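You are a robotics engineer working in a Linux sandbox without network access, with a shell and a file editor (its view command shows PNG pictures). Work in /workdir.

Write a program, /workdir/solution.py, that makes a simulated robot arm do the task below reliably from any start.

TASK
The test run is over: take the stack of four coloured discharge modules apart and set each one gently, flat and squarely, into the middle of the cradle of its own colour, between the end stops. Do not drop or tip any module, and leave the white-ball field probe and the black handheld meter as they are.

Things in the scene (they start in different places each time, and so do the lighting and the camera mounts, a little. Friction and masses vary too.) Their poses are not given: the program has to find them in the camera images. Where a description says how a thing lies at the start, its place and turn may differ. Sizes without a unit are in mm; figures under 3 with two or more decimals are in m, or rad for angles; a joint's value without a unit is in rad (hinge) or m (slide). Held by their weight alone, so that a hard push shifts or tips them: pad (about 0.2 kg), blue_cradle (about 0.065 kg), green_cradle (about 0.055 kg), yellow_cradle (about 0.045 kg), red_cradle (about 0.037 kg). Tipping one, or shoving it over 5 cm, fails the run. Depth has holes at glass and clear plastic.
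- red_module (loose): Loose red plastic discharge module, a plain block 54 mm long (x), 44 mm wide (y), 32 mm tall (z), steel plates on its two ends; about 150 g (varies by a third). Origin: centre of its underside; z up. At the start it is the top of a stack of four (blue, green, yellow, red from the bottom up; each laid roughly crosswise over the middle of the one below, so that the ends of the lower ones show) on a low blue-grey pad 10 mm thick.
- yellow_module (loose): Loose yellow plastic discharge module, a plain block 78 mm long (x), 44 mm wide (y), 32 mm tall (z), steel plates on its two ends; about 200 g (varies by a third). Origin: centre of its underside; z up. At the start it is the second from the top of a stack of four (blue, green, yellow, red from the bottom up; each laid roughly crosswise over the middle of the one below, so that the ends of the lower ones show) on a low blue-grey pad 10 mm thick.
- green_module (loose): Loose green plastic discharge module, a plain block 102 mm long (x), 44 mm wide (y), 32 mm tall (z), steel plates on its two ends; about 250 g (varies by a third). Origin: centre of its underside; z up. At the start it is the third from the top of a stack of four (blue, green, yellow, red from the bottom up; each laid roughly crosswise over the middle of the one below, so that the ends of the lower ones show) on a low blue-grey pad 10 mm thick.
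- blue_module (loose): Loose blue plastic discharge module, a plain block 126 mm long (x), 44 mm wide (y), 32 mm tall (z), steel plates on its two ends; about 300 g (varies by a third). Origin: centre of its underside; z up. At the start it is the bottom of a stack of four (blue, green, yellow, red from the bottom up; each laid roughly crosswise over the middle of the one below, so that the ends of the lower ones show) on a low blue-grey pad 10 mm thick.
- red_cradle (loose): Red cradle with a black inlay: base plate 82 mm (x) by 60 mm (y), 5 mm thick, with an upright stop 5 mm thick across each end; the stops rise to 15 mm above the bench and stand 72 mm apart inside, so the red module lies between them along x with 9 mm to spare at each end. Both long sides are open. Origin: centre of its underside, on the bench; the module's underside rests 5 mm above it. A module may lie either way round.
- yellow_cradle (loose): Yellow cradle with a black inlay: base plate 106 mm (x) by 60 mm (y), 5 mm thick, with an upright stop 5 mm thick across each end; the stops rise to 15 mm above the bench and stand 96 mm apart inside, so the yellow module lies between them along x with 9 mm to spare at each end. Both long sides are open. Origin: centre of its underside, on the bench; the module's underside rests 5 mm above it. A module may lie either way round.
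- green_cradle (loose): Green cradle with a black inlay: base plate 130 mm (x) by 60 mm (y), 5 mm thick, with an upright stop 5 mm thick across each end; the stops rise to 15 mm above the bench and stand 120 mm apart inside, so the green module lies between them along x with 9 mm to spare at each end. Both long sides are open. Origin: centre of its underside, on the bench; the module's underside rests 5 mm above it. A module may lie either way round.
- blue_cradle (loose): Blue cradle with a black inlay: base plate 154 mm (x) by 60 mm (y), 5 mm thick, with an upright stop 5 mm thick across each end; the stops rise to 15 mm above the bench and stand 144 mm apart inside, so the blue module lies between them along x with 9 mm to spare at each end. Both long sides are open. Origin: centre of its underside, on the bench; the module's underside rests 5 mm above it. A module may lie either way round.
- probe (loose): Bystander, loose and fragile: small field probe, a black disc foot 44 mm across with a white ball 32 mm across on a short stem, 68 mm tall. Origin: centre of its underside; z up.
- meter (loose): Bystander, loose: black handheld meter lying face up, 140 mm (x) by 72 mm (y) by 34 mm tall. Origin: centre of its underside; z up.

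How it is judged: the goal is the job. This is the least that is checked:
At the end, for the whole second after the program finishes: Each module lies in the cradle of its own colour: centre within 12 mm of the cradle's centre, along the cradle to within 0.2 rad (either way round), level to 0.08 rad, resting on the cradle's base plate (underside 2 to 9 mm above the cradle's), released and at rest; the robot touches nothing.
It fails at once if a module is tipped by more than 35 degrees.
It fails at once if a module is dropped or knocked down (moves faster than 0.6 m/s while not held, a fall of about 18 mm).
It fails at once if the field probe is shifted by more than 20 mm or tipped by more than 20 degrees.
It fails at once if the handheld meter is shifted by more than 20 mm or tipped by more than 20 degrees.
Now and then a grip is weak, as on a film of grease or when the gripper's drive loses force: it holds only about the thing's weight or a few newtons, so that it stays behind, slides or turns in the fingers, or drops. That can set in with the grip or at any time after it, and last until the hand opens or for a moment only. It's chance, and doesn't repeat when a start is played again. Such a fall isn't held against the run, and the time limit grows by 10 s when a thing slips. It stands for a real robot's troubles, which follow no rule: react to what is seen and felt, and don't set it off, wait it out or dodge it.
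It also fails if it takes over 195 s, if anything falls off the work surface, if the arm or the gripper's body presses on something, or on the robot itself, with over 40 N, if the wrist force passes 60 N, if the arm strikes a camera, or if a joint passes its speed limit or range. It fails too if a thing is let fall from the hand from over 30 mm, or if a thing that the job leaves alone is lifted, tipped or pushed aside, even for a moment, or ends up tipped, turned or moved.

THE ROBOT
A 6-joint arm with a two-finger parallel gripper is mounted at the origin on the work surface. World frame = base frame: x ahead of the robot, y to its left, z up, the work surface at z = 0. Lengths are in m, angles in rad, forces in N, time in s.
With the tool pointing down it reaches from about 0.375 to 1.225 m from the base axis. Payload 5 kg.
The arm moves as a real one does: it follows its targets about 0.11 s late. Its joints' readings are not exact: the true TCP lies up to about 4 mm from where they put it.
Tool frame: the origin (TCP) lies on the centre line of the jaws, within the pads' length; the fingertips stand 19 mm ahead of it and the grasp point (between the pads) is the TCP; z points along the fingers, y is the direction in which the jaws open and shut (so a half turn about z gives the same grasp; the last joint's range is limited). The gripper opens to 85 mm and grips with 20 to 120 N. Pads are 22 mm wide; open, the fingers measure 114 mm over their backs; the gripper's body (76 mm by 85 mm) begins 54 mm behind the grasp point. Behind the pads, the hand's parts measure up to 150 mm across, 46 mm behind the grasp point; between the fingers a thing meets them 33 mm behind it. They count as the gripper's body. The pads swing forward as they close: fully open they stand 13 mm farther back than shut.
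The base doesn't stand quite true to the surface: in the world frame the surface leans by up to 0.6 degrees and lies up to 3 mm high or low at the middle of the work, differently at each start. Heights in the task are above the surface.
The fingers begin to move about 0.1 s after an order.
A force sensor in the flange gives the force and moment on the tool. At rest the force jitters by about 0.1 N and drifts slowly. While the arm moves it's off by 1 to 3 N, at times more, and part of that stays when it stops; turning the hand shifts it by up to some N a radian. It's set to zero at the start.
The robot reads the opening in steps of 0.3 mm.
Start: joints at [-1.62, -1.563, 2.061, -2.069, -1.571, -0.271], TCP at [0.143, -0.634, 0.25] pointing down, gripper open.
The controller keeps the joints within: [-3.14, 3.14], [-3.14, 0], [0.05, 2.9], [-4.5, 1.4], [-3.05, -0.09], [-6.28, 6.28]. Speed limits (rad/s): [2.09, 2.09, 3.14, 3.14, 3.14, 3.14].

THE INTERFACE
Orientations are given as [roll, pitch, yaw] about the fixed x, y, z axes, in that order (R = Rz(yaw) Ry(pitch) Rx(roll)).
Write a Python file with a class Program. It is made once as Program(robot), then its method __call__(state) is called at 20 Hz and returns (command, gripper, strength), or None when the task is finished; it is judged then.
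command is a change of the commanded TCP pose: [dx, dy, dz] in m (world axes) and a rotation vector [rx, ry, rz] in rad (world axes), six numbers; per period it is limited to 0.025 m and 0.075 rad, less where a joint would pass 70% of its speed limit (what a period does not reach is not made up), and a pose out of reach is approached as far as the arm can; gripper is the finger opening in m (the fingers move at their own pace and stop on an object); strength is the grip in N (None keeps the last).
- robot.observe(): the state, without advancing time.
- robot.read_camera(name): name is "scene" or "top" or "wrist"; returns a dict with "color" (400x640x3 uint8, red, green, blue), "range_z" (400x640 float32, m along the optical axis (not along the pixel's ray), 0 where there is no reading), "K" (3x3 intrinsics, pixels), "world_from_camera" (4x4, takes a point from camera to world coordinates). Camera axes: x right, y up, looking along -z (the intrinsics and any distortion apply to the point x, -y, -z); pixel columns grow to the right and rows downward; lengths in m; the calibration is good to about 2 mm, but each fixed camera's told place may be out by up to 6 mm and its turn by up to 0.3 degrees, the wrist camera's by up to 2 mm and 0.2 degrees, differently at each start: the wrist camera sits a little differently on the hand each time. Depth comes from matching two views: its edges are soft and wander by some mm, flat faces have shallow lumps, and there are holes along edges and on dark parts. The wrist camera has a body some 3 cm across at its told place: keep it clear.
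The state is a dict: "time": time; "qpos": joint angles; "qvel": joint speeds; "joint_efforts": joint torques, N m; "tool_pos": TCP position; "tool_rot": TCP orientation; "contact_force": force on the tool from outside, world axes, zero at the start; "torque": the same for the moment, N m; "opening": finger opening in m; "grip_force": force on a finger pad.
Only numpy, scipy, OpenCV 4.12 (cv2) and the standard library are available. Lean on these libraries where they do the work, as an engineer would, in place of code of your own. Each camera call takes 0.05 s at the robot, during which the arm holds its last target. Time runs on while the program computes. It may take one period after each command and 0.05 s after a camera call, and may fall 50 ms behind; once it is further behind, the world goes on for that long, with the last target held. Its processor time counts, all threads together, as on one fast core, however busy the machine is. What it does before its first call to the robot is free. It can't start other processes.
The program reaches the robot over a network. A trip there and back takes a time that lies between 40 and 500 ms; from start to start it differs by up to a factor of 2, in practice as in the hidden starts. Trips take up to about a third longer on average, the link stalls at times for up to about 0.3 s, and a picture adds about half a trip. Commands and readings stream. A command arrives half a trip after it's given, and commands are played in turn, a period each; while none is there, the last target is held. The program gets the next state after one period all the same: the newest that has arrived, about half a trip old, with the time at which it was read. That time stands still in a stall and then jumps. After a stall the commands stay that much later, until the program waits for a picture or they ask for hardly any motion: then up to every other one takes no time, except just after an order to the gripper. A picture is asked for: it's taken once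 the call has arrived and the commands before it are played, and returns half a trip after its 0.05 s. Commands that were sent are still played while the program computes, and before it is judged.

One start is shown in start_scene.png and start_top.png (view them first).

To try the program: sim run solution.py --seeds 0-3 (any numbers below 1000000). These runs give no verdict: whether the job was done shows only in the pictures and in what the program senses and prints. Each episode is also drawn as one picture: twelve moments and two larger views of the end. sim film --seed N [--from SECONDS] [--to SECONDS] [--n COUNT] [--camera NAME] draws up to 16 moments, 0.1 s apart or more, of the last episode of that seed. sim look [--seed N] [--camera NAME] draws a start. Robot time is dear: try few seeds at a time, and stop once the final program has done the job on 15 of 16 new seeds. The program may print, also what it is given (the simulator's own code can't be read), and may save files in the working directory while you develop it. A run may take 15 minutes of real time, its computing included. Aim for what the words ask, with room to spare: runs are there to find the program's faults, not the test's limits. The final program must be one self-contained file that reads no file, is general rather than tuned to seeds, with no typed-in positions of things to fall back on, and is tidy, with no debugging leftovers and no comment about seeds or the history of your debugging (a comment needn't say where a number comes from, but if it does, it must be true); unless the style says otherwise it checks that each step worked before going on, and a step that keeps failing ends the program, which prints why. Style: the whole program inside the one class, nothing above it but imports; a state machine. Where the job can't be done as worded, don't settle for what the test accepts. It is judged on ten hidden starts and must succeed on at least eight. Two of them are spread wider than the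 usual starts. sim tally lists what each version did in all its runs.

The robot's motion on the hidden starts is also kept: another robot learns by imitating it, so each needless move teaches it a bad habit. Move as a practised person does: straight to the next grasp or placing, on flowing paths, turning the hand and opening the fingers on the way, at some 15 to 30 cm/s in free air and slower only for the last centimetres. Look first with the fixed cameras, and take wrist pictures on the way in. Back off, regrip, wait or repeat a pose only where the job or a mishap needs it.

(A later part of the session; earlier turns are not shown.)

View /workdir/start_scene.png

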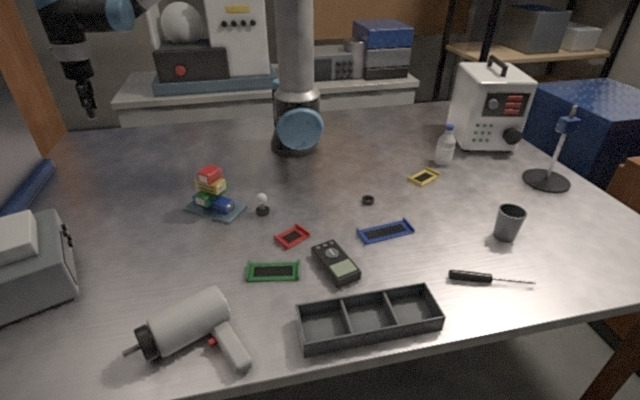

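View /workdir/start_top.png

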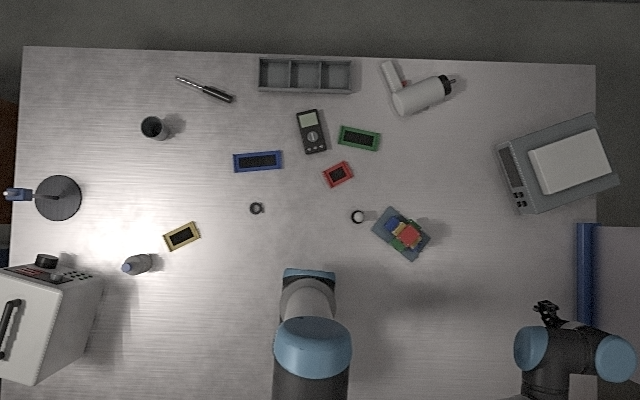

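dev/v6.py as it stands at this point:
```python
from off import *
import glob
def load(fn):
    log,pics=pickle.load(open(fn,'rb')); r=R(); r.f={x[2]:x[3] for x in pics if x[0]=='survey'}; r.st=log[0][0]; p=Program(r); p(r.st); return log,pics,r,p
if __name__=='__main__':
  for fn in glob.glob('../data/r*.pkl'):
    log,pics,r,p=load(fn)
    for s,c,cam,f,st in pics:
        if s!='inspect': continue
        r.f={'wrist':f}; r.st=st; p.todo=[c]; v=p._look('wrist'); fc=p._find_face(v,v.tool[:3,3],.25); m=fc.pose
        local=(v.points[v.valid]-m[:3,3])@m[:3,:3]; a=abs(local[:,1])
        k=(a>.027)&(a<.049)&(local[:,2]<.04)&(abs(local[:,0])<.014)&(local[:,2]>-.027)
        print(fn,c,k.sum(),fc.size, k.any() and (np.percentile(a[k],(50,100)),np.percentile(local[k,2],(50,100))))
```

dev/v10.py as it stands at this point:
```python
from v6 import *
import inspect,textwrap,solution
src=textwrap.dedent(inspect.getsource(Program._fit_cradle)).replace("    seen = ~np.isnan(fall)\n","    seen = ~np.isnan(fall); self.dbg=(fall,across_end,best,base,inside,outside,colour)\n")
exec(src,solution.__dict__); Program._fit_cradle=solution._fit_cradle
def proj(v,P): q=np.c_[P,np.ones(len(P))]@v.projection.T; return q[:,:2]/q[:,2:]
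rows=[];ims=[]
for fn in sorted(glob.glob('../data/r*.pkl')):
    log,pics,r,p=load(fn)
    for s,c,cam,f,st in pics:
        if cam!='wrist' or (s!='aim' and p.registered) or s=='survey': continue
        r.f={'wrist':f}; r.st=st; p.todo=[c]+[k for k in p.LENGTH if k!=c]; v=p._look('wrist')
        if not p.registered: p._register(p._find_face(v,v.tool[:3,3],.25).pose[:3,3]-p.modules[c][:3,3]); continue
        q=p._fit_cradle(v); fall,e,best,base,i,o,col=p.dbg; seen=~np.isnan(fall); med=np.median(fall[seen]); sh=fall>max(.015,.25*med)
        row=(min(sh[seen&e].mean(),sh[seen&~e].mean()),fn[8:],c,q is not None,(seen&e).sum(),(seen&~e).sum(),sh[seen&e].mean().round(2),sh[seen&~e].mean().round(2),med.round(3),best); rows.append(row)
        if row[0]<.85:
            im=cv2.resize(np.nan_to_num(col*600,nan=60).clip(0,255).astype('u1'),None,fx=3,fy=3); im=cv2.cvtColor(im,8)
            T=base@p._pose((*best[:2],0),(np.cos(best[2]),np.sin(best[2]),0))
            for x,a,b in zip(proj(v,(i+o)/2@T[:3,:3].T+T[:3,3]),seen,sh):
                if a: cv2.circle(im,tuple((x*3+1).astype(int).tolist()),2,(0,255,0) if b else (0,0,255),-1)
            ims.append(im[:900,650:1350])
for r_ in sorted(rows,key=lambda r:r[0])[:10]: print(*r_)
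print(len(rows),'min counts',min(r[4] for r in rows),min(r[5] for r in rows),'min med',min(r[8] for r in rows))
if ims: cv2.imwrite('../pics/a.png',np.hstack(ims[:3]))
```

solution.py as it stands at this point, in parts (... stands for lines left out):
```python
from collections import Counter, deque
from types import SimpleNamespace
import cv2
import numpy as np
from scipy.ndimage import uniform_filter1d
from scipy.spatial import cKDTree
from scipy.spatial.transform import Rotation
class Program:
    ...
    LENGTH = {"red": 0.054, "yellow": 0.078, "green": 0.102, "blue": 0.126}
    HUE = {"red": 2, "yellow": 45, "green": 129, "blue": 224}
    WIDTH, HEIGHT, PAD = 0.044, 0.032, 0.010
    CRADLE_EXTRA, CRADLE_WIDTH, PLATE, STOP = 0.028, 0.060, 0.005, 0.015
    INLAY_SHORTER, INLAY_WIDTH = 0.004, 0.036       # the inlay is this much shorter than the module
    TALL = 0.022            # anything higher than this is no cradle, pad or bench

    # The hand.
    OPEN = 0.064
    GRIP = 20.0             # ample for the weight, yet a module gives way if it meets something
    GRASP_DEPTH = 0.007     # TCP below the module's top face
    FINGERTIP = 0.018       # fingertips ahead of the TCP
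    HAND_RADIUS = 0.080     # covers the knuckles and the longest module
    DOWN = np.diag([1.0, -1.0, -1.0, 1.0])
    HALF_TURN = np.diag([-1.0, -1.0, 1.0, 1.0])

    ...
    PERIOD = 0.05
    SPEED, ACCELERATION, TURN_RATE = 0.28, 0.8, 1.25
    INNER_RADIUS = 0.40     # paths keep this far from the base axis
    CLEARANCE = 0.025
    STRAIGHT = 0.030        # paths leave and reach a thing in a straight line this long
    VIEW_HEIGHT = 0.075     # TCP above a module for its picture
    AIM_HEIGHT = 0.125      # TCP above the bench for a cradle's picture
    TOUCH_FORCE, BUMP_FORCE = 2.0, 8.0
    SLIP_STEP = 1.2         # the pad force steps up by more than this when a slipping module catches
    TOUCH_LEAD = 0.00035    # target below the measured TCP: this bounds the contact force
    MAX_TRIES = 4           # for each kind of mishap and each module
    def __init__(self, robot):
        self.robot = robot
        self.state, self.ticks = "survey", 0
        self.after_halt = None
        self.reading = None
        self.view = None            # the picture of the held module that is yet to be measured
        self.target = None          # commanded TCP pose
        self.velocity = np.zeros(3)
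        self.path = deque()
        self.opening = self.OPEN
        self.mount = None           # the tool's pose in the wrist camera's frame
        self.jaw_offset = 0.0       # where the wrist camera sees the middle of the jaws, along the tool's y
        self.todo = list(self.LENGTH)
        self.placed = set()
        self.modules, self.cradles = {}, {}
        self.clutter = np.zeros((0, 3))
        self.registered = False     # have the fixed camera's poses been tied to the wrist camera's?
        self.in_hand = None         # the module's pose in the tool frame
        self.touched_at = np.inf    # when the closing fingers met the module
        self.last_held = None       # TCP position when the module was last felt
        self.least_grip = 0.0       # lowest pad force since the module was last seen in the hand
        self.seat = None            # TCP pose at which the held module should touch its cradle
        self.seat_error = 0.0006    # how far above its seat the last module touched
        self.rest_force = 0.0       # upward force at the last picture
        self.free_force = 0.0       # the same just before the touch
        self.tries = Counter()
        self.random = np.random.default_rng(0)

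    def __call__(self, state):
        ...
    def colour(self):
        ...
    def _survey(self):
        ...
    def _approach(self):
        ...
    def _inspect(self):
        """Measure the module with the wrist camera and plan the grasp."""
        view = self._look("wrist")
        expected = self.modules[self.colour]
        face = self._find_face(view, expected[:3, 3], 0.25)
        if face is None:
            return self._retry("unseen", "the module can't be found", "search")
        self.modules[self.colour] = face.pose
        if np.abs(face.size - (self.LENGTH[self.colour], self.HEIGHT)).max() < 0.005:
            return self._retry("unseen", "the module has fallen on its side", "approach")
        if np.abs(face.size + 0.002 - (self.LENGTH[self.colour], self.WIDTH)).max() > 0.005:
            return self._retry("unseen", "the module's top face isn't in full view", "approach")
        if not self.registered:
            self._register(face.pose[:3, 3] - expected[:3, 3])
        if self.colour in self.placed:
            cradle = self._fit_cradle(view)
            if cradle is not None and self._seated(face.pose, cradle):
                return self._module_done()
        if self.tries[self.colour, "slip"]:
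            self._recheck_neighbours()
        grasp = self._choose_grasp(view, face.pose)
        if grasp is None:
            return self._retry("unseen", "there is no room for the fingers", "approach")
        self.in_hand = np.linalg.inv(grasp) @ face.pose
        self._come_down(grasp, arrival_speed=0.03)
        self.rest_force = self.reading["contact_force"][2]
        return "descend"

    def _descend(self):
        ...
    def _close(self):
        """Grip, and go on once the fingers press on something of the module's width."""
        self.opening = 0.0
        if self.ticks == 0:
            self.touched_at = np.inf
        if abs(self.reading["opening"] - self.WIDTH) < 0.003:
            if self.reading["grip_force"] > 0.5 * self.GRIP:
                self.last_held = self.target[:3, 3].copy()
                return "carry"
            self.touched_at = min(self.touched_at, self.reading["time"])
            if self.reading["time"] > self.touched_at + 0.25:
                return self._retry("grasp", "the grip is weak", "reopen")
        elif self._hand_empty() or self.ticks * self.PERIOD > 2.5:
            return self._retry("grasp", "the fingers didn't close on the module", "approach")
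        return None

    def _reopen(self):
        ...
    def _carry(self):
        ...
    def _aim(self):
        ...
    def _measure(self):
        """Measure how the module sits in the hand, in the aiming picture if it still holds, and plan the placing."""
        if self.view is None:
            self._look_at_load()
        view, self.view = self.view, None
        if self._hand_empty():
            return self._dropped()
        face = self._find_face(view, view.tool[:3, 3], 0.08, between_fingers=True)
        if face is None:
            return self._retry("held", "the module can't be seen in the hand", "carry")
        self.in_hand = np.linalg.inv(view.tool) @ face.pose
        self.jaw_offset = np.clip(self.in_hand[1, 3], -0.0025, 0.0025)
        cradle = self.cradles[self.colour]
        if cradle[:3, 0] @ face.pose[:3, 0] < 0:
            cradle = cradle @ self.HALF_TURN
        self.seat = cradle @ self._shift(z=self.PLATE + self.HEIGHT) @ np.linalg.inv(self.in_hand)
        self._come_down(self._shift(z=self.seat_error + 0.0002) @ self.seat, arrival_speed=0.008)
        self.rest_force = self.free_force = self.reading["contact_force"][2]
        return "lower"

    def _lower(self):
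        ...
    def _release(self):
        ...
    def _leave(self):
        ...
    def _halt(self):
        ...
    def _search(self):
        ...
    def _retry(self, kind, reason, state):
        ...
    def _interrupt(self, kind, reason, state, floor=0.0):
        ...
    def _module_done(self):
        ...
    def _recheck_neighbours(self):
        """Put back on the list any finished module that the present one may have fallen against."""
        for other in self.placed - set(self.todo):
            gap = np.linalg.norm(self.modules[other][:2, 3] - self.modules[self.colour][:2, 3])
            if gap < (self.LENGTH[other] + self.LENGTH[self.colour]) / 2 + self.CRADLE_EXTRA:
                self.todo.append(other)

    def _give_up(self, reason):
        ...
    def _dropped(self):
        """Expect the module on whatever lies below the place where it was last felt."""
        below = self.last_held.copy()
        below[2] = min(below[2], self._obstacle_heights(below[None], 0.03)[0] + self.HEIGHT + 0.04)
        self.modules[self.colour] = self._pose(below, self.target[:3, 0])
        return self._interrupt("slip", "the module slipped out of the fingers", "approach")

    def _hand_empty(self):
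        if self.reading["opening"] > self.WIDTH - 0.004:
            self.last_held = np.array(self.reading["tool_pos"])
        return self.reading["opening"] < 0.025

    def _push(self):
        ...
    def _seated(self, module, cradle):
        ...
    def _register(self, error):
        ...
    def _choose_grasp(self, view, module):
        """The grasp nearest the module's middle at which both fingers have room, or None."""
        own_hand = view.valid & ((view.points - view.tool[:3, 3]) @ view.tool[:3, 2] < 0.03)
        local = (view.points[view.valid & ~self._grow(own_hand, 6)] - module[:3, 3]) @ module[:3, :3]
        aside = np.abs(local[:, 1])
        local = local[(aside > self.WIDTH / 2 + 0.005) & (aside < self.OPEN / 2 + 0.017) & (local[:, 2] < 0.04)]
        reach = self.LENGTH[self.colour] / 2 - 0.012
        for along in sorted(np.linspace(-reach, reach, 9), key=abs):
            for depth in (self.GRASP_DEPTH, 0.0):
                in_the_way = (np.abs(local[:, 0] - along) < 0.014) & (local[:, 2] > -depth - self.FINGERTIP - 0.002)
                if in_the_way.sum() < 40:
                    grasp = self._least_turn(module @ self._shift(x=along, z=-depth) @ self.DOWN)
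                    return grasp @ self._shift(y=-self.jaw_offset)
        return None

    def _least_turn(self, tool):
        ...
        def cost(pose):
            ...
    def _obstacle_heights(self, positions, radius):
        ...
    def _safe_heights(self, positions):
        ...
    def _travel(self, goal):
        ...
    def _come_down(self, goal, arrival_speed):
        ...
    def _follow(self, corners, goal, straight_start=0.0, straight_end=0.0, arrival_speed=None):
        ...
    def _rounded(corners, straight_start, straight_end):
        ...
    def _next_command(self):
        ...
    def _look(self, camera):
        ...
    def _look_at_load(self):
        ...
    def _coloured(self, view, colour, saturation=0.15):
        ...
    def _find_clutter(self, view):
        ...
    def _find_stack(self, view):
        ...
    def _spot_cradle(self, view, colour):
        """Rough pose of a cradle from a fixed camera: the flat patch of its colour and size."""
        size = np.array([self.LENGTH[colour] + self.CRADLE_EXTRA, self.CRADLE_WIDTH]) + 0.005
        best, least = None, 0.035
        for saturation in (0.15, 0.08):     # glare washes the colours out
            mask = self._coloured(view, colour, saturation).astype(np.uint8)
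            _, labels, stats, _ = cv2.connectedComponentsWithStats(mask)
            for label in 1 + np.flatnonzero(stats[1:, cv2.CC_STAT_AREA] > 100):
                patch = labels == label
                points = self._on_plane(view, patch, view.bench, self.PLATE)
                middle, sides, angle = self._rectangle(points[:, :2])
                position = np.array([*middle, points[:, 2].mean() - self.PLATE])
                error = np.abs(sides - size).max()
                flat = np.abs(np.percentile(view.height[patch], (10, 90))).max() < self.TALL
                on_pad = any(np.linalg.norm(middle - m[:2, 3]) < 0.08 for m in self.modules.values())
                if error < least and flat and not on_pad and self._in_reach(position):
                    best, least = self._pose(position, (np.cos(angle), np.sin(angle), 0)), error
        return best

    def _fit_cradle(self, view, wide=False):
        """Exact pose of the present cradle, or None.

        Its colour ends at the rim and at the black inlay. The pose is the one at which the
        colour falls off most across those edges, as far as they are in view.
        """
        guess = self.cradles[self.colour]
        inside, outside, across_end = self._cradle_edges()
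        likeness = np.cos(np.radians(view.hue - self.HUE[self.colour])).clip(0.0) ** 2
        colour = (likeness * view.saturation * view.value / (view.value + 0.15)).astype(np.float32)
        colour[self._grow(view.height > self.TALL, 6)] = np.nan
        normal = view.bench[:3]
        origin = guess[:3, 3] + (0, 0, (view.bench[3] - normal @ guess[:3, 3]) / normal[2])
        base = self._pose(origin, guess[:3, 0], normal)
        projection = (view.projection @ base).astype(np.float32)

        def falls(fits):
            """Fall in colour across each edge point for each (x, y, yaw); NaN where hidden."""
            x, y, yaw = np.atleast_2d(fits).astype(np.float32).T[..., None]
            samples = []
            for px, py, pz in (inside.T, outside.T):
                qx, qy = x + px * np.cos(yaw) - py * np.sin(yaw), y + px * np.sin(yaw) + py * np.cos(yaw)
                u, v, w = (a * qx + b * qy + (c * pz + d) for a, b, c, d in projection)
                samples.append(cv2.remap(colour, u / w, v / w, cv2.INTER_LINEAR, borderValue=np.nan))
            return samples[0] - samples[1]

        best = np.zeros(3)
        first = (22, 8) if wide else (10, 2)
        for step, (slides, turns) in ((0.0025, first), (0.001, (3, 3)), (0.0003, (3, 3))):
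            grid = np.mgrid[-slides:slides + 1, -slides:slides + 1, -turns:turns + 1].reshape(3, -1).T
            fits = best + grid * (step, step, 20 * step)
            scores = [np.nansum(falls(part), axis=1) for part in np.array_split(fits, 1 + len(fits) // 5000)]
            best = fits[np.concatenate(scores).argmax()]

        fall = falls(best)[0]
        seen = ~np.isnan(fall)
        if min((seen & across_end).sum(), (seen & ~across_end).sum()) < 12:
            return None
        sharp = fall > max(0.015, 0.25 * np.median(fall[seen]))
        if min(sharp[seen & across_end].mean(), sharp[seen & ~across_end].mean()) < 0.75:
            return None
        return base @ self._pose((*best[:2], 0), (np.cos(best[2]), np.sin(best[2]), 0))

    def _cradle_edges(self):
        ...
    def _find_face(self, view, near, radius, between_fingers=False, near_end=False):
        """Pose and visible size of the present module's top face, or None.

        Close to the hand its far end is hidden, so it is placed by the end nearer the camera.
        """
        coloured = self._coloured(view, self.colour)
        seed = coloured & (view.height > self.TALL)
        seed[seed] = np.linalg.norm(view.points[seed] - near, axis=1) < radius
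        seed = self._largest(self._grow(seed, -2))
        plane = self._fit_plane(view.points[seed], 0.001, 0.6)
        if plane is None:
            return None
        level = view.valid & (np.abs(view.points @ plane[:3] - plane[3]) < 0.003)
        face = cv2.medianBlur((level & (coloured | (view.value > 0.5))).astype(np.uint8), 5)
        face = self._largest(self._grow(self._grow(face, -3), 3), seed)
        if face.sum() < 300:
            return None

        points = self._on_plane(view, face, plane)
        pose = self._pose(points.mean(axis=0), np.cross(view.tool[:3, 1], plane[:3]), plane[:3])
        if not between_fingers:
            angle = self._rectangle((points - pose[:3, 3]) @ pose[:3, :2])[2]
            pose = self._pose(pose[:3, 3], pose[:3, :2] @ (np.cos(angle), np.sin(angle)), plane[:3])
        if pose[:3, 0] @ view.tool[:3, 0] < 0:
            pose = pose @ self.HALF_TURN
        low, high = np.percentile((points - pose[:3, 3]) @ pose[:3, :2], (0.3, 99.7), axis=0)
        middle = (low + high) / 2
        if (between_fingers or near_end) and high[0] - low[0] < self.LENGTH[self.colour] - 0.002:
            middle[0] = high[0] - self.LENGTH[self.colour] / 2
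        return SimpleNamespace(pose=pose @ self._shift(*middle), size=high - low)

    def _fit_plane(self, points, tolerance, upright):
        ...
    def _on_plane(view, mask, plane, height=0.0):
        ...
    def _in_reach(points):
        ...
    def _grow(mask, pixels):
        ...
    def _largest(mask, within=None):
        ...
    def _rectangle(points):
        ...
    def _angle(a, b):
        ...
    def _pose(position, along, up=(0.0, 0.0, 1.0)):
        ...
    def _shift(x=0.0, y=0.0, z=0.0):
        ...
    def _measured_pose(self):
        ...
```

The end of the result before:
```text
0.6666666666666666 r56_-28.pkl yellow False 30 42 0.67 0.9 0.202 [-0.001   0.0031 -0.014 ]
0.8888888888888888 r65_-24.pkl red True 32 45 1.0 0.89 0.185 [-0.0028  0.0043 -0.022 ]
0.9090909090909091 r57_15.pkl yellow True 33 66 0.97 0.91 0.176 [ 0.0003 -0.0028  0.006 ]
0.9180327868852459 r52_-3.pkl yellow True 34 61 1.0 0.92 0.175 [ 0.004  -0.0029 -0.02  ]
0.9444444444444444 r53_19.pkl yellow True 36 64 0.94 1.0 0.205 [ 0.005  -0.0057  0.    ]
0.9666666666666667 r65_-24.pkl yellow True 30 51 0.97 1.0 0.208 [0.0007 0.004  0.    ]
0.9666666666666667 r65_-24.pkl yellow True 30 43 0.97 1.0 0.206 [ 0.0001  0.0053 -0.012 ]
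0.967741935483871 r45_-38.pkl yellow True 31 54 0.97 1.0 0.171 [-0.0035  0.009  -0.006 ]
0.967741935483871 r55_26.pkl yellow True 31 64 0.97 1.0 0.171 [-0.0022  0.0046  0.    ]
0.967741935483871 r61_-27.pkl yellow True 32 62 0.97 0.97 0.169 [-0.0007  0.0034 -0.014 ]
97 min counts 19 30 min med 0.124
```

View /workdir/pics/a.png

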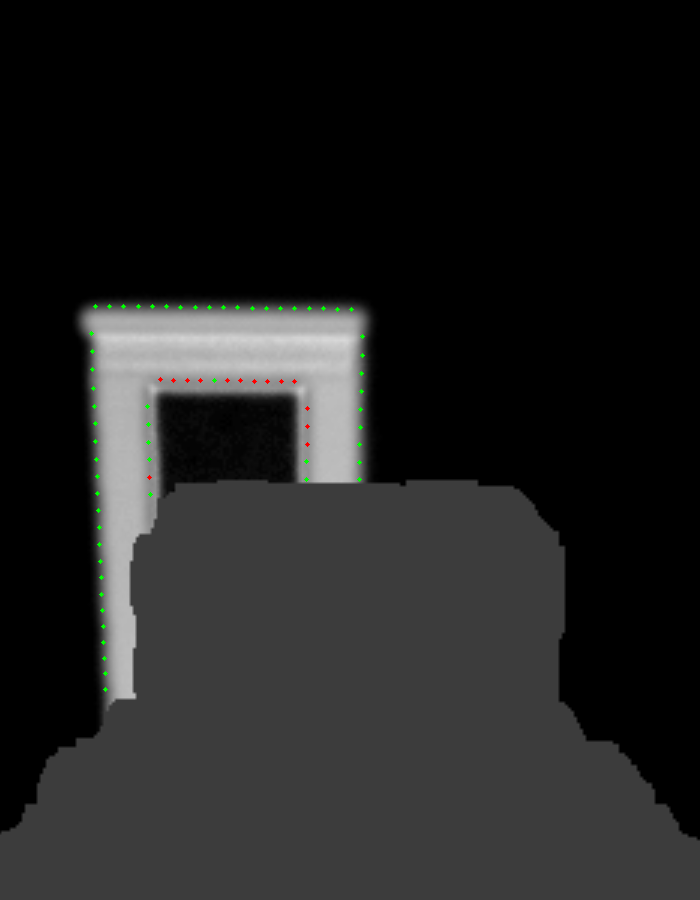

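```bash
cd /workdir; cat > dev/p5.py <<'E'
s=open('/workdir/solution.py').read()
def rep(a,b):
    global s
    assert s.count(a)==1,(a,s.count(a)); s=s.replace(a,b)
rep("view.value / (view.value + 0.15)).astype","view.value).astype")
rep("max(0.015, 0.25","max(0.008, 0.25")
rep("""        local = (view.points[view.valid & ~self._grow(own_hand, 6)] - module[:3, 3]) @ module[:3, :3]
""","""        itself = self._coloured(view, self.colour) & (view.height > self.TALL)
        others = view.valid & ~self._grow(own_hand, 6) & ~self._grow(itself, 4)
        local = (view.points[others] - module[:3, 3]) @ module[:3, :3]
""")
rep("# TCP position when the module","# TCP pose when the module")
rep("self.last_held = self.target[:3, 3].copy()","self.last_held = self.target")
rep("""self.last_held = np.array(self.reading["tool_pos"])""","self.last_held = self._measured_pose()")
rep("below = self.last_held.copy()","below = self.last_held[:3, 3].copy()")
rep("self._pose(below, self.target[:3, 0])","self._pose(below, self.last_held[:3, 0])")
open('/workdir/solution.py','w').write(s)
E
python3 dev/p5.py; cd dev; sed -i 's/max(.015/max(.008/' v10.py; python3 v10.py; cat > v11.py <<'E'
from v6 import *
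S={c:[] for c in Program.LENGTH}
for fn in sorted(glob.glob('../data/r*.pkl')):
    log,pics,r,p=load(fn)
    for s,c,cam,f,st in pics:
        if s!='inspect': continue
        r.f={'wrist':f}; r.st=st; p.todo=[c]; v=p._look('wrist'); fc=p._find_face(v,v.tool[:3,3],.25)
        if fc is None: continue
        g=p._choose_grasp(v,fc.pose); d=(np.linalg.inv(fc.pose)@g)[:3,3]; S[c].append(fc.size-(p.LENGTH[c],.044))
        if abs(d[0])>.001 or d[2]>-.006: print(fn,c,st['time'],d)
for c in S: print(c,np.min(S[c],0),np.max(S[c],0))
E
python3 v11.py
```

```text
0.9838709677419355 r44_4.pkl green True 30 62 1.0 0.98 0.101 [-0.0004  0.      0.    ]
0.984375 r50_-11.pkl green True 32 64 1.0 0.98 0.096 [-0.0022  0.005  -0.006 ]
1.0 r31_28.pkl red True 44 54 1.0 1.0 0.219 [ 0.0007 -0.0057 -0.024 ]
1.0 r31_28.pkl yellow True 32 58 1.0 1.0 0.205 [-0.0015 -0.0028 -0.006 ]
1.0 r31_28.pkl green True 32 73 1.0 1.0 0.121 [ 0.0047 -0.005   0.    ]
1.0 r31_28.pkl blue True 30 70 1.0 1.0 0.18 [ 0.0043 -0.0041 -0.014 ]
1.0 r36_27.pkl red True 45 54 1.0 1.0 0.224 [ 0.0015 -0.0015  0.034 ]
1.0 r36_27.pkl yellow True 35 66 1.0 1.0 0.102 [ 0.0018 -0.0043 -0.012 ]
1.0 r36_27.pkl green True 34 74 1.0 1.0 0.105 [ 0.0028 -0.0056  0.02  ]
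1.0 r36_27.pkl blue True 30 70 1.0 1.0 0.248 [ 0.0035 -0.0029 -0.014 ]
97 min counts 19 30 min med 0.063
../data/r45_-38.pkl red 14.4667 [ 0.0075  0.     -0.007 ]
../data/r56_-28.pkl green 51.825 [-0.0195 -0.     -0.007 ]
../data/r56_-28.pkl green 55.45 [-0.0195  0.     -0.007 ]
red [-0.0027 -0.0027] [-0.0011 -0.001 ]
yellow [-0.0033 -0.0029] [-0.0017 -0.0018]
green [-0.0038 -0.0029] [-0.0022 -0.002 ]
blue [-0.0037 -0.0023] [-0.0024 -0.0015]
```

```bash
cd /workdir; cat > dev/p6.py <<'E'
s=open('/workdir/solution.py').read()
def rep(a,b):
    global s
    assert s.count(a)==1,(a,s.count(a)); s=s.replace(a,b)
rep("# ample for the weight, yet a module gives way if it meets something","# the gripper's least, and ample for a module's weight")
rep("""        if self.colour in self.placed:
            cradle = self._fit_cradle(view)
            if cradle is not None and self._seated(face.pose, cradle):
                return self._module_done()
        if self.tries[self.colour, "slip"]:
            self._recheck_neighbours()
""","""        fell = self.tries[self.colour, "slip"] > 0
        if fell:
            self._recheck_neighbours()
        if fell or self.colour in self.placed:
            cradle = self._fit_cradle(view)
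            if cradle is not None and self._seated(face.pose, cradle):
                return self._module_done()
""")
rep("""        \"\"\"Put back on the list any finished module that the present one may have fallen against.\"\"\"
        for other in self.placed - set(self.todo):
""","""        \"\"\"Put back on the list any finished module that the present one may have fallen against.\"\"\"
        if self.colour in self.placed:
            return
        for other in sorted(self.placed - set(self.todo)):
""")
rep("for saturation in (0.15, 0.08):     # glare washes the colours out","for saturation in (0.25, 0.15, 0.08):       # glare washes the colours out")
rep('''"""Measure how the module sits in the hand, in the aiming picture if it still holds, and plan the placing."""''',
'''"""Measure how the module sits in the hand and plan the placing. The aiming picture serves once."""''')
open('/workdir/solution.py','w').write(s)
E
python3 dev/p6.py; cd dev; python3 off.py > /tmp/o.txt; head -48 /tmp/o.txt | grep -c False; cd ..; sed -n 1,400p solution.py; awk 'length>120' solution.py
```

```text
1
from collections import Counter, deque
from types import SimpleNamespace

import cv2
import numpy as np
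from scipy.ndimage import uniform_filter1d
from scipy.spatial import cKDTree
from scipy.spatial.transform import Rotation


class Program:
    """Takes the stack of modules apart and sets each one into its cradle.

    A state machine. Each state is a method that returns the next state, or None to stay.

        survey, then for each module:
        approach > inspect > descend > close > carry > aim > measure > lower > release
        and at last leave > finished.

    Mishaps lead back into that chain:
        a weak grip                     reopen > close
        a module shifts in the fingers  halt > measure > lower
        a module or a finger bumps      halt > carry, or halt > approach
        a module slips out              halt > approach, by way of search if it isn't found

    Poses are 4x4 matrices in the world frame, with x along the thing and z up. A module's
    origin is the middle of its top face, a cradle's the middle of its underside.
    """

    # The things (m). Modules are listed from the top of the stack down.
    LENGTH = {"red": 0.054, "yellow": 0.078, "green": 0.102, "blue": 0.126}
    HUE = {"red": 2, "yellow": 45, "green": 129, "blue": 224}
    WIDTH, HEIGHT, PAD = 0.044, 0.032, 0.010
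    CRADLE_EXTRA, CRADLE_WIDTH, PLATE, STOP = 0.028, 0.060, 0.005, 0.015
    INLAY_SHORTER, INLAY_WIDTH = 0.004, 0.036       # the inlay is this much shorter than the module
    TALL = 0.022            # anything higher than this is no cradle, pad or bench

    # The hand.
    OPEN = 0.064
    GRIP = 20.0             # the gripper's least, and ample for a module's weight
    GRASP_DEPTH = 0.007     # TCP below the module's top face
    FINGERTIP = 0.018       # fingertips ahead of the TCP
    HAND_RADIUS = 0.080     # covers the knuckles and the longest module
    DOWN = np.diag([1.0, -1.0, -1.0, 1.0])
    HALF_TURN = np.diag([-1.0, -1.0, 1.0, 1.0])

    # Motion.
    PERIOD = 0.05
    SPEED, ACCELERATION, TURN_RATE = 0.28, 0.8, 1.25
    INNER_RADIUS = 0.40     # paths keep this far from the base axis
    CLEARANCE = 0.025
    STRAIGHT = 0.030        # paths leave and reach a thing in a straight line this long
    VIEW_HEIGHT = 0.075     # TCP above a module for its picture
    AIM_HEIGHT = 0.125      # TCP above the bench for a cradle's picture
    TOUCH_FORCE, BUMP_FORCE = 2.0, 8.0
    SLIP_STEP = 1.2         # the pad force steps up by more than this when a slipping module catches
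    TOUCH_LEAD = 0.00035    # target below the measured TCP: this bounds the contact force

    MAX_TRIES = 4           # for each kind of mishap and each module

    def __init__(self, robot):
        self.robot = robot
        self.state, self.ticks = "survey", 0
        self.after_halt = None
        self.reading = None
        self.view = None            # the picture of the held module that is yet to be measured
        self.target = None          # commanded TCP pose
        self.velocity = np.zeros(3)
        self.path = deque()
        self.opening = self.OPEN
        self.mount = None           # the tool's pose in the wrist camera's frame
        self.jaw_offset = 0.0       # where the wrist camera sees the middle of the jaws, along the tool's y
        self.todo = list(self.LENGTH)
        self.placed = set()
        self.modules, self.cradles = {}, {}
        self.clutter = np.zeros((0, 3))
        self.registered = False     # have the fixed camera's poses been tied to the wrist camera's?
        self.in_hand = None         # the module's pose in the tool frame
        self.touched_at = np.inf    # when the closing fingers met the module
        self.last_held = None       # TCP pose when the module was last felt
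        self.least_grip = 0.0       # lowest pad force since the module was last seen in the hand
        self.seat = None            # TCP pose at which the held module should touch its cradle
        self.seat_error = 0.0006    # how far above its seat the last module touched
        self.rest_force = 0.0       # upward force at the last picture
        self.free_force = 0.0       # the same just before the touch
        self.tries = Counter()
        self.random = np.random.default_rng(0)

    def __call__(self, state):
        self.reading = state
        while self.state != "finished":
            following = getattr(self, "_" + self.state)()
            if following is None:
                self.ticks += 1
                return self._next_command(), self.opening, self.GRIP
            self.state, self.ticks = following, 0
        return None

    @property
    def colour(self):
        return self.todo[0]

    # ------------------------------------------------------------------ states

    def _survey(self):
        """Find the stack, the cradles and everything that stands in the way."""
        self.target = self._measured_pose()
        for camera in ("top", "scene", "top"):
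            view = self._look(camera)
            if camera == "top":
                self.clutter = self._find_clutter(view)
            self.modules = self.modules or self._find_stack(view)
            for colour in self.todo:
                if colour not in self.cradles and (pose := self._spot_cradle(view, colour)) is not None:
                    self.cradles[colour] = pose
            if self.modules and len(self.cradles) == len(self.todo):
                break
        else:
            missing = [f"the {c} cradle" for c in self.todo if c not in self.cradles]
            return self._give_up("can't see " + ", ".join(missing + ["the stack"] * (not self.modules)))
        from_stack = np.linalg.norm(self.clutter[:, :2] - self.modules[self.colour][:2, 3], axis=1)
        self.clutter = self.clutter[from_stack > 0.075]
        self.mount = np.linalg.inv(self.robot.read_camera("wrist")["world_from_camera"]) @ self.target
        return "approach"

    def _approach(self):
        """Go to just above the module, opening and turning the hand on the way."""
        if self.ticks == 0:
            self.opening = self.OPEN
            module = self.modules[self.colour]
            upright = self._pose(module[:3, 3], module[:3, 0])
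            height = self.VIEW_HEIGHT + 0.04 * self.tries[self.colour, "unseen"]
            self._travel(self._least_turn(upright @ self._shift(z=height) @ self.DOWN))
        return None if self.path else "inspect"

    def _inspect(self):
        """Measure the module with the wrist camera and plan the grasp."""
        view = self._look("wrist")
        expected = self.modules[self.colour]
        face = self._find_face(view, expected[:3, 3], 0.25)
        if face is None:
            return self._retry("unseen", "the module can't be found", "search")
        self.modules[self.colour] = face.pose
        if np.abs(face.size - (self.LENGTH[self.colour], self.HEIGHT)).max() < 0.005:
            return self._retry("unseen", "the module has fallen on its side", "approach")
        if np.abs(face.size + 0.002 - (self.LENGTH[self.colour], self.WIDTH)).max() > 0.005:
            return self._retry("unseen", "the module's top face isn't in full view", "approach")
        if not self.registered:
            self._register(face.pose[:3, 3] - expected[:3, 3])
        fell = self.tries[self.colour, "slip"] > 0
        if fell:
            self._recheck_neighbours()
        if fell or self.colour in self.placed:
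            cradle = self._fit_cradle(view)
            if cradle is not None and self._seated(face.pose, cradle):
                return self._module_done()
        grasp = self._choose_grasp(view, face.pose)
        if grasp is None:
            return self._retry("unseen", "there is no room for the fingers", "approach")
        self.in_hand = np.linalg.inv(grasp) @ face.pose
        self._come_down(grasp, arrival_speed=0.03)
        self.rest_force = self.reading["contact_force"][2]
        return "descend"

    def _descend(self):
        if self._push() > self.BUMP_FORCE:
            floor = self.reading["tool_pos"][2] + 0.01
            return self._interrupt("grasp", "the fingers met something on the way down", "approach", floor)
        return None if self.path else "close"

    def _close(self):
        """Grip, and go on once the fingers press on something of the module's width."""
        self.opening = 0.0
        if self.ticks == 0:
            self.touched_at = np.inf
        if abs(self.reading["opening"] - self.WIDTH) < 0.003:
            if self.reading["grip_force"] > 0.5 * self.GRIP:
                self.last_held = self.target
                return "carry"
            self.touched_at = min(self.touched_at, self.reading["time"])
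            if self.reading["time"] > self.touched_at + 0.25:
                return self._retry("grasp", "the grip is weak", "reopen")
        elif self._hand_empty() or self.ticks * self.PERIOD > 2.5:
            return self._retry("grasp", "the fingers didn't close on the module", "approach")
        return None

    def _reopen(self):
        """Open the fingers where they are, to grip afresh."""
        self.opening = self.OPEN
        if self.reading["opening"] > self.OPEN - 0.008:
            return "close"
        if self.ticks * self.PERIOD > 2.5:
            return self._give_up("the fingers don't open")
        return None

    def _carry(self):
        """Bring the module over its cradle, a little aside so that the camera sees past it."""
        if self.ticks == 0:
            misses = self.tries[self.colour, "cradle"]
            ahead = np.clip(self.LENGTH[self.colour] / 2 - 0.028, 0.010, 0.025)
            above = self._least_turn(
                self.cradles[self.colour] @ self._shift(z=self.AIM_HEIGHT + 0.03 * misses) @ self.DOWN)
            side = np.copysign(0.030 + 0.02 * misses, (self.target[:3, 3] - above[:3, 3]) @ above[:3, 1])
            camera_side = np.linalg.inv(self.mount)[1, 3]
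            self._travel(above @ self._shift(x=-ahead, y=side + camera_side))
        if self._hand_empty():
            return self._dropped()
        return None if self.path else "aim"

    def _aim(self):
        """Measure the cradle with the wrist camera."""
        self._look_at_load()
        if self._hand_empty():
            return self._dropped()
        cradle = self._fit_cradle(self.view)
        if cradle is None:
            cradle = self._fit_cradle(self.view, wide=True)
        if cradle is None:
            return self._retry("cradle", "the cradle can't be made out", "carry")
        self.cradles[self.colour] = cradle
        return "measure"

    def _measure(self):
        """Measure how the module sits in the hand and plan the placing. The aiming picture serves once."""
        if self.view is None:
            self._look_at_load()
        view, self.view = self.view, None
        if self._hand_empty():
            return self._dropped()
        face = self._find_face(view, view.tool[:3, 3], 0.08, between_fingers=True)
        if face is None:
            return self._retry("held", "the module can't be seen in the hand", "carry")
        self.in_hand = np.linalg.inv(view.tool) @ face.pose
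        self.jaw_offset = np.clip(self.in_hand[1, 3], -0.0025, 0.0025)
        cradle = self.cradles[self.colour]
        if cradle[:3, 0] @ face.pose[:3, 0] < 0:
            cradle = cradle @ self.HALF_TURN
        self.seat = cradle @ self._shift(z=self.PLATE + self.HEIGHT) @ np.linalg.inv(self.in_hand)
        self._come_down(self._shift(z=self.seat_error + 0.0002) @ self.seat, arrival_speed=0.008)
        self.rest_force = self.free_force = self.reading["contact_force"][2]
        return "lower"

    def _lower(self):
        """Lower the module to just above its seat, then creep until the cradle is felt to carry it."""
        if self._hand_empty():
            return self._dropped()
        height, force = self.reading["tool_pos"][2], self.reading["contact_force"][2]
        above_seat = height - self.seat[2, 3]
        self.least_grip = min(self.least_grip, self.reading["grip_force"])
        if above_seat > 0.0025:
            floor = self.seat[2, 3] + 0.025
            if self._push() > self.BUMP_FORCE:
                return self._interrupt("place", "the module met something above its seat", "carry", floor)
            if self.reading["grip_force"] > self.least_grip + self.SLIP_STEP:
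                return self._interrupt("shift", "the module shifted in the fingers", "measure", floor)
            self.free_force += 0.3 * (force - self.free_force)
        elif force - self.free_force > self.TOUCH_FORCE or above_seat < -0.0025:
            self.seat_error = np.clip(above_seat, -0.001, 0.001)
            self.path = deque([self._shift(z=max(height - self.target[2, 3], 0.0)) @ self.target])
            return "release"
        if self.ticks * self.PERIOD > 12.0:
            return self._retry("place", "the arm doesn't reach the cradle", "carry")
        if not self.path:
            step = np.clip(self.target[2, 3] - height + self.TOUCH_LEAD, 0.0, self.TOUCH_LEAD / 2)
            self.path.append(self._shift(z=-step) @ self.target)
        return None

    def _release(self):
        """Let go, and check how the module lies before the hand leaves."""
        self.opening = self.OPEN
        if self.ticks < 5:
            return None
        view = self._look("wrist")
        if self.reading["opening"] < self.WIDTH + 0.008:
            return self._retry("open", "the fingers don't open", "release")
        self.modules[self.colour] = view.tool @ self.in_hand
        face = self._find_face(view, view.tool[:3, 3], 0.10, near_end=True)
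        if face is None or not self._seated(face.pose, self.cradles[self.colour]):
            return self._retry("place", "the module doesn't lie squarely in its cradle", "approach")
        return self._module_done()

    def _leave(self):
        if self.ticks == 0:
            self._follow([self.target[:3, 3] + (0, 0, 0.08)], self.target)
        return None if self.path else "finished"

    def _halt(self):
        return None if self.path else self.after_halt

    def _search(self):
        """Look for a missing module with the fixed cameras."""
        for camera in ("top", "scene"):
            view = self._look(camera)
            blob = self._largest(self._coloured(view, self.colour) & self._in_reach(view.points)
                                 & (view.height > self.TALL) & (view.height < 0.16))
            if blob.sum() > 60:
                position = np.median(view.points[blob], axis=0)
                self.modules[self.colour] = self._pose(position, self.target[:3, 0])
                break
        return "approach"

    # ------------------------------------------------------------ checks and mishaps

    def _retry(self, kind, reason, state):
        self.path.clear()
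        self.tries[self.colour, kind] += 1
        if self.tries[self.colour, kind] > self.MAX_TRIES:
            return self._give_up(f"{self.colour}: {reason}")
        print(f"{self.colour}: {reason}; trying again")
        return state

    def _interrupt(self, kind, reason, state, floor=0.0):
        """Retry after a halt. A target that has run on below the floor height is drawn back at once."""
        following = self._retry(kind, reason, "halt")
        self.after_halt = state
        for tick, coasted in enumerate(np.cumsum(np.linspace(1, 0, 6)[1:]), start=1):
            pose = self._shift(*(self.velocity * self.PERIOD * coasted)) @ self.target
            pose[2, 3] = max(pose[2, 3], min(floor, self.target[2, 3] + 0.006 * tick))
            self.path.append(pose)
        return following

    def _module_done(self):
        self.placed.add(self.colour)
        print(f"the {self.todo.pop(0)} module lies in its cradle")
        return "approach" if self.todo else "leave"

    def _recheck_neighbours(self):
        """Put back on the list any finished module that the present one may have fallen against."""
        if self.colour in self.placed:
            return
        for other in sorted(self.placed - set(self.todo)):
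            gap = np.linalg.norm(self.modules[other][:2, 3] - self.modules[self.colour][:2, 3])
            if gap < (self.LENGTH[other] + self.LENGTH[self.colour]) / 2 + self.CRADLE_EXTRA:
                self.todo.append(other)

    def _give_up(self, reason):
        print(f"giving up: {reason}")
        return "finished"

    def _dropped(self):
        """Expect the module on whatever lies below the place where it was last felt."""
        below = self.last_held[:3, 3].copy()
        below[2] = min(below[2], self._obstacle_heights(below[None], 0.03)[0] + self.HEIGHT + 0.04)
        self.modules[self.colour] = self._pose(below, self.last_held[:3, 0])
        return self._interrupt("slip", "the module slipped out of the fingers", "approach")

    def _hand_empty(self):
        if self.reading["opening"] > self.WIDTH - 0.004:
            self.last_held = self._measured_pose()
        return self.reading["opening"] < 0.025

    def _push(self):
        """Upward force on the hand, over that at the last picture."""
        return self.reading["contact_force"][2] - self.rest_force

    def _seated(self, module, cradle):
        offset = np.linalg.inv(cradle) @ module
        return (np.hypot(*offset[:2, 3]) < 0.006 and abs(offset[2, 3] - self.PLATE - self.HEIGHT) < 0.003
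                and abs(offset[1, 0]) < 0.08 and np.hypot(*offset[:2, 2]) < 0.04)

    def _register(self, error):
        """Take the fixed camera's error, as measured at the stack, out of all it has found."""
        self.registered = True
        if np.linalg.norm(error) > 0.03:
            return
        shift = self._shift(*error)
        self.cradles = {c: shift @ pose for c, pose in self.cradles.items()}
        self.modules.update({c: shift @ self.modules[c] for c in self.todo[1:]})
        self.clutter = self.clutter + error

    # ------------------------------------------------------------------ planning

    def _choose_grasp(self, view, module):
        """The grasp nearest the module's middle at which both fingers have room, or None."""
        own_hand = view.valid & ((view.points - view.tool[:3, 3]) @ view.tool[:3, 2] < 0.03)
        itself = self._coloured(view, self.colour) & (view.height > self.TALL)
        others = view.valid & ~self._grow(own_hand, 6) & ~self._grow(itself, 4)
        local = (view.points[others] - module[:3, 3]) @ module[:3, :3]
        aside = np.abs(local[:, 1])
        local = local[(aside > self.WIDTH / 2 + 0.005) & (aside < self.OPEN / 2 + 0.017) & (local[:, 2] < 0.04)]
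        reach = self.LENGTH[self.colour] / 2 - 0.012
        for along in sorted(np.linspace(-reach, reach, 9), key=abs):
            for depth in (self.GRASP_DEPTH, 0.0):
                in_the_way = (np.abs(local[:, 0] - along) < 0.014) & (local[:, 2] > -depth - self.FINGERTIP - 0.002)
                if in_the_way.sum() < 40:
                    grasp = self._least_turn(module @ self._shift(x=along, z=-depth) @ self.DOWN)
                    return grasp @ self._shift(y=-self.jaw_offset)
        return None

    def _least_turn(self, tool):
        """Of a tool pose and its half turn, the nearer one that keeps the last joint in range."""
        def cost(pose):
            turn = self._angle(self.target[:2, 0], pose[:2, 0])
            last_joint = self.reading["qpos"][5] + self._angle(self.target[:2, 3], pose[:2, 3]) - turn
            return abs(turn) + 10 * (abs(last_joint) > 5.5)
        return min((tool, tool @ self.HALF_TURN), key=cost)

    def _obstacle_heights(self, positions, radius):
        """Height of the tallest thing within the radius of each position, the present module aside."""
        points = [self.clutter]
```

```bash
cd /workdir/dev; cat > v12.py <<'E'
from v6 import *
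from scipy.spatial.transform import Rotation
for fn in sorted(glob.glob('../data/r*.pkl')):
    log,pics,r,p=load(fn); v=p._look('top')
    m=(v.height>.03)&(v.height<.09)&p._in_reach(v.points)&(v.saturation<.25); k,l,s,_=cv2.connectedComponentsWithStats(p._grow(p._grow(m,-1),1).astype('u1'))
    c=[i for i in range(1,k) if 40<s[i,4]<220 and max(s[i,2:4])<20 and v.height[p._grow(l==i,4)].max()<.09 and np.median(v.value[l==i])>.35]
    if len(c)!=1: print(fn,'?',len(c)); continue
    b=v.points[l==c[0]].mean(0); near=p.clutter[np.linalg.norm(p.clutter[:,:2]-b[:2],axis=1)<.04,2].max(); ds=np.linalg.norm(b[:2]-p.modules['red'][:2,3])
    for s_,c_,cam,f,st in pics:
        if s_=='inspect':
            r.f={'wrist':f}; r.st=st; w=p._look('wrist'); e=p._find_face(w,w.tool[:3,3],.25).pose[:3,3]-p.modules['red'][:3,3]; break
    b=b+e; b[2]=.052; best=(1,)
    for st,s_,col,T,o in log:
        if not col: continue
        q=Rotation.from_euler('xyz',st['tool_rot']).as_matrix().T@(b-st['tool_pos']); op=st['opening']
        boxes={'finger':((0,0,-.005),(.012,op/2+.016,.024)),'knuckle':((0,0,-.05),(.02,.072,.022))}
        if o==0: boxes['module']=((0,0,.009),(p.LENGTH[col]/2,.022,.016))
        for n,(cc,h) in boxes.items(): best=min(best,(np.linalg.norm(np.maximum(abs(q-cc)-h,0))-.016,n,s_,col))
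    print(fn[8:],'probe top in map %.3f'%(near+e[2]),'dist to stack %.3f'%ds,'min gap %.3f'%best[0],best[1:])
E
python3 v12.py
```

```text
../data/r31_28.pkl ? 2
../data/r36_27.pkl ? 2
../data/r38_-30.pkl ? 2
r41_-32.pkl probe top in map 0.062 dist to stack 0.167 min gap 0.025 ('module', 'carry', 'blue')
../data/r42_-1.pkl ? 2
../data/r44_4.pkl ? 2
../data/r45_-38.pkl ? 2
../data/r50_-11.pkl ? 2
../data/r50_-13.pkl ? 2
../data/r51_17.pkl ? 2
../data/r52_-3.pkl ? 2
r52_-32.pkl probe top in map 0.072 dist to stack 0.472 min gap 0.137 ('module', 'lower', 'red')
../data/r52_-6.pkl ? 3
../data/r53_19.pkl ? 4
../data/r54_5.pkl ? 2
r55_26.pkl probe top in map 0.066 dist to stack 0.421 min gap 0.029 ('module', 'carry', 'blue')
../data/r56_-28.pkl ? 2
../data/r57_15.pkl ? 0
r61_-15.pkl probe top in map 0.069 dist to stack 0.231 min gap 0.032 ('finger', 'approach', 'blue')
r61_-27.pkl probe top in map 0.069 dist to stack 0.224 min gap 0.030 ('knuckle', 'lower', 'red')
../data/r62_-19.pkl ? 2
../data/r65_-24.pkl ? 2
r65_14.pkl probe top in map 0.073 dist to stack 0.364 min gap 0.075 ('finger', 'approach', 'yellow')
```

```bash
cd /workdir/dev; sed -i 's/^    if len(c)!=1: print(fn,.?.,len(c)); continue/    c=sorted([i for i in c if v.points[l==i][:,0].mean()<.74 and abs(v.points[l==i][:,1].mean())<.45],key=lambda i:-np.percentile(v.value[l==i],80))\n    if not c: continue/' v12.py; python3 v12.py
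```

```text
r31_28.pkl probe top in map 0.069 dist to stack 0.458 min gap 0.043 ('finger', 'approach', 'yellow')
r36_27.pkl probe top in map 0.066 dist to stack 0.446 min gap 0.026 ('finger', 'approach', 'green')
r38_-30.pkl probe top in map 0.071 dist to stack 0.500 min gap 0.035 ('finger', 'approach', 'yellow')
r41_-32.pkl probe top in map 0.062 dist to stack 0.167 min gap 0.025 ('module', 'carry', 'blue')
r42_-1.pkl probe top in map 0.068 dist to stack 0.196 min gap 0.026 ('module', 'carry', 'blue')
r44_4.pkl probe top in map 0.072 dist to stack 0.138 min gap 0.061 ('knuckle', 'carry', 'blue')
r45_-38.pkl probe top in map 0.065 dist to stack 0.213 min gap 0.038 ('finger', 'approach', 'yellow')
r50_-11.pkl probe top in map 0.074 dist to stack 0.303 min gap 0.041 ('module', 'carry', 'blue')
r50_-13.pkl probe top in map 0.067 dist to stack 0.146 min gap 0.063 ('finger', 'approach', 'yellow')
r51_17.pkl probe top in map 0.073 dist to stack 0.347 min gap 0.037 ('finger', 'approach', 'green')
r52_-3.pkl probe top in map 0.068 dist to stack 0.206 min gap 0.021 ('finger', 'approach', 'blue')
r52_-32.pkl probe top in map 0.072 dist to stack 0.472 min gap 0.137 ('module', 'lower', 'red')
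r52_-6.pkl probe top in map 0.063 dist to stack 0.220 min gap 0.025 ('module', 'carry', 'blue')
r53_19.pkl probe top in map 0.080 dist to stack 0.423 min gap 0.058 ('module', 'lower', 'blue')
r54_5.pkl probe top in map 0.072 dist to stack 0.222 min gap 0.046 ('module', 'carry', 'blue')
r55_26.pkl probe top in map 0.066 dist to stack 0.421 min gap 0.029 ('module', 'carry', 'blue')
r56_-28.pkl probe top in map 0.068 dist to stack 0.426 min gap 0.036 ('finger', 'approach', 'yellow')
r61_-15.pkl probe top in map 0.069 dist to stack 0.231 min gap 0.032 ('finger', 'approach', 'blue')
r61_-27.pkl probe top in map 0.069 dist to stack 0.224 min gap 0.030 ('knuckle', 'lower', 'red')
r62_-19.pkl probe top in map 0.071 dist to stack 0.228 min gap 0.004 ('knuckle', 'approach', 'green')
r65_-24.pkl probe top in map 0.077 dist to stack 0.222 min gap 0.048 ('module', 'carry', 'blue')
r65_14.pkl probe top in map 0.073 dist to stack 0.364 min gap 0.075 ('finger', 'approach', 'yellow')
```

```bash
cd /workdir/dev; cat > v13.py <<'E'
from v6 import *
log,pics,r,p=load('../data/r62_-19.pkl'); ims=[]
for s,c,cam,f,st in pics:
    if c!='yellow' or s not in('aim','release'): continue
    r.f={'wrist':f}; r.st=st; p.todo=[c]; v=p._look('wrist'); ims.append(f['color'][...,::-1])
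    q=(v.points-v.tool[:3,3])@v.tool[:3,:3]; m=p._grow(v.valid&(q[...,2]<.02)&(abs(q[...,0])<.025)&(v.value<.3),-1); Q=q[m]
    print(s,st['opening'],[(z,round(1000*np.percentile(abs(Q[abs(Q[:,2]*1000+z)<2,1]),99.5))) for z in range(0,70,6) if (abs(Q[:,2]*1000+z)<2).sum()>10])
    b=(v.height>.045)&(v.height<.072)&(v.value>.4)&(v.saturation<.2)
    if b.sum()>100: print('ball',np.median(q[p._largest(b)],0))
cv2.imwrite('../pics/a.png',np.hstack(ims))
E
python3 v13.py
```

View /workdir/pics/a.png

```text
aim 0.04352 [(0, 35), (6, 33), (12, 34), (18, 46), (24, 60), (30, 55), (36, 54), (42, 56), (48, 59), (54, 59), (60, 61), (66, 62)]
ball [0.0642 0.0654 0.06  ]
release 0.06392 [(0, 122), (6, 122), (12, 116), (18, 104), (24, 98), (30, 94), (36, 92), (42, 63), (48, 64), (54, 65), (60, 65), (66, 65)]
ball [ 0.0231  0.0796 -0.033 ]
```

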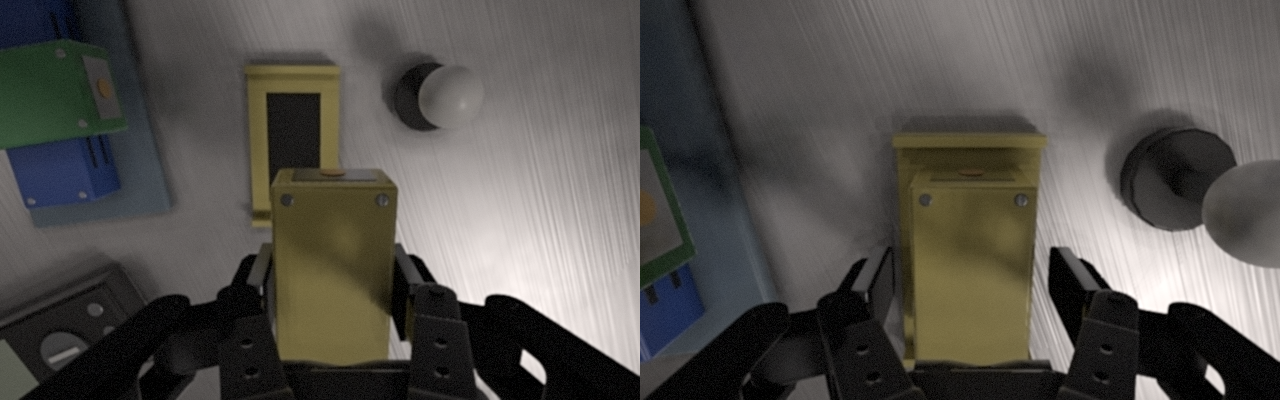

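```bash
cd /workdir; cat > dev/p7.py <<'E'
s=open('/workdir/solution.py').read()
def rep(a,b):
    global s
    assert s.count(a)==1,(a,s.count(a)); s=s.replace(a,b)
rep("    OPEN = 0.064\n","    OPEN = 0.064\n    LET_GO = 0.054          # narrow, as things may stand close beside a cradle\n")
rep("""            self.opening = self.OPEN
            module =""","""            self.opening = max(self.opening, self.LET_GO)
            module =""")
rep("""        return None if self.path else "inspect\"""","""        if self.ticks * self.PERIOD > 0.5 or not self.path:
            self.opening = self.OPEN
        return None if self.path else "inspect\"""")
rep("""        self.opening = self.OPEN
        if self.ticks < 5:""","""        self.opening = self.LET_GO
        if self.ticks < 4:""")
rep("self.WIDTH + 0.008:","self.WIDTH + 0.005:")
rep("SLIP_STEP = 1.2 ","SLIP_STEP = 1.0 ")
rep("""        elif force - self.free_force > self.TOUCH_FORCE or above_seat < -0.0025:
            self.seat_error = np.clip(above_seat, -0.001, 0.001)
            self.path = deque([self._shift(z=max(height - self.target[2, 3], 0.0)) @ self.target])
            return "release"
""","""        elif force - self.free_force > self.TOUCH_FORCE:
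            self.seat_error = np.clip(above_seat, -0.0006, 0.001)
            self.path = deque([self._shift(z=max(height - self.target[2, 3], 0.0)) @ self.target])
            return "release"
        elif above_seat < -0.0025:
            return "release"        # it is down, but a weak grip lets it slide instead of press
""")
rep("""        if np.abs(face.size + 0.002 - (self.LENGTH[self.colour], self.WIDTH)).max() > 0.005:
""","""        if np.abs(face.size - (self.LENGTH[self.colour], self.WIDTH)).max() > 0.005:
""")
rep("""size=high - low)""","""size=high - low + self.EDGE_LOSS)""")
rep("    TALL = ","    EDGE_LOSS = 0.002       # soft depth edges make a module's top face look this much smaller\n    TALL = ")
open('/workdir/solution.py','w').write(s)
E
python3 dev/p7.py; sim run solution.py --seeds 100-107 | grep -v "drawn\|printed"
```

```text
seed 100: ran (45.78 s, 0.24 s of it while the program computed)
  peaks (forces smoothed over 0.04 s; joint_speed as a share of its limit): {'wrist_N': 11.22, 'joint_speed': 0.5}
    the red module lies in its cradle
    yellow: the module slipped out of the fingers; trying again
    the yellow module lies in its cradle
    the green module lies in its cradle
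    the blue module lies in its cradle
seed 101: ran (39.88 s, 0.18 s of it while the program computed)
  peaks (forces smoothed over 0.04 s; joint_speed as a share of its limit): {'wrist_N': 8.64, 'joint_speed': 0.4}
    the red module lies in its cradle
    the yellow module lies in its cradle
    the green module lies in its cradle
    the blue module lies in its cradle
seed 102: ran (38.43 s, 0.18 s of it while the program computed)
  peaks (forces smoothed over 0.04 s; joint_speed as a share of its limit): {'wrist_N': 6.92, 'joint_speed': 0.45}
    the red module lies in its cradle
    the yellow module lies in its cradle
    the green module lies in its cradle
    the blue module lies in its cradle
seed 103: ran (36.41 s, 0.19 s of it while the program computed)
  peaks (forces smoothed over 0.04 s; joint_speed as a share of its limit): {'wrist_N': 10.16, 'joint_speed': 0.58}
    the red module lies in its cradle
    the yellow module lies in its cradle
    the green module lies in its cradle
    the blue module lies in its cradle
seed 104: ran (42.12 s, 0.1 s of it while the program computed)
  peaks (forces smoothed over 0.04 s; joint_speed as a share of its limit): {'wrist_N': 9.01, 'joint_speed': 0.47}
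    the red module lies in its cradle
    yellow: the module slipped out of the fingers; trying again
    the yellow module lies in its cradle
    the green module lies in its cradle
    the blue module lies in its cradle
seed 105: ran (40.31 s, 0.23 s of it while the program computed)
  peaks (forces smoothed over 0.04 s; joint_speed as a share of its limit): {'wrist_N': 7.5, 'joint_speed': 0.59}
    the red module lies in its cradle
    the yellow module lies in its cradle
    the green module lies in its cradle
    the blue module lies in its cradle
seed 106: ran (37.22 s, 0.17 s of it while the program computed)
  peaks (forces smoothed over 0.04 s; joint_speed as a share of its limit): {'wrist_N': 9.44, 'joint_speed': 0.52}
    the red module lies in its cradle
    the yellow module lies in its cradle
    the green module lies in its cradle
    the blue module lies in its cradle
seed 107: ran (40.22 s, 0.13 s of it while the program computed)
  peaks (forces smoothed over 0.04 s; joint_speed as a share of its limit): {'wrist_N': 10.8, 'joint_speed': 0.5}
    the red module lies in its cradle
    the yellow module lies in its cradle
    the green module lies in its cradle
    the blue module lies in its cradle
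8 run
```

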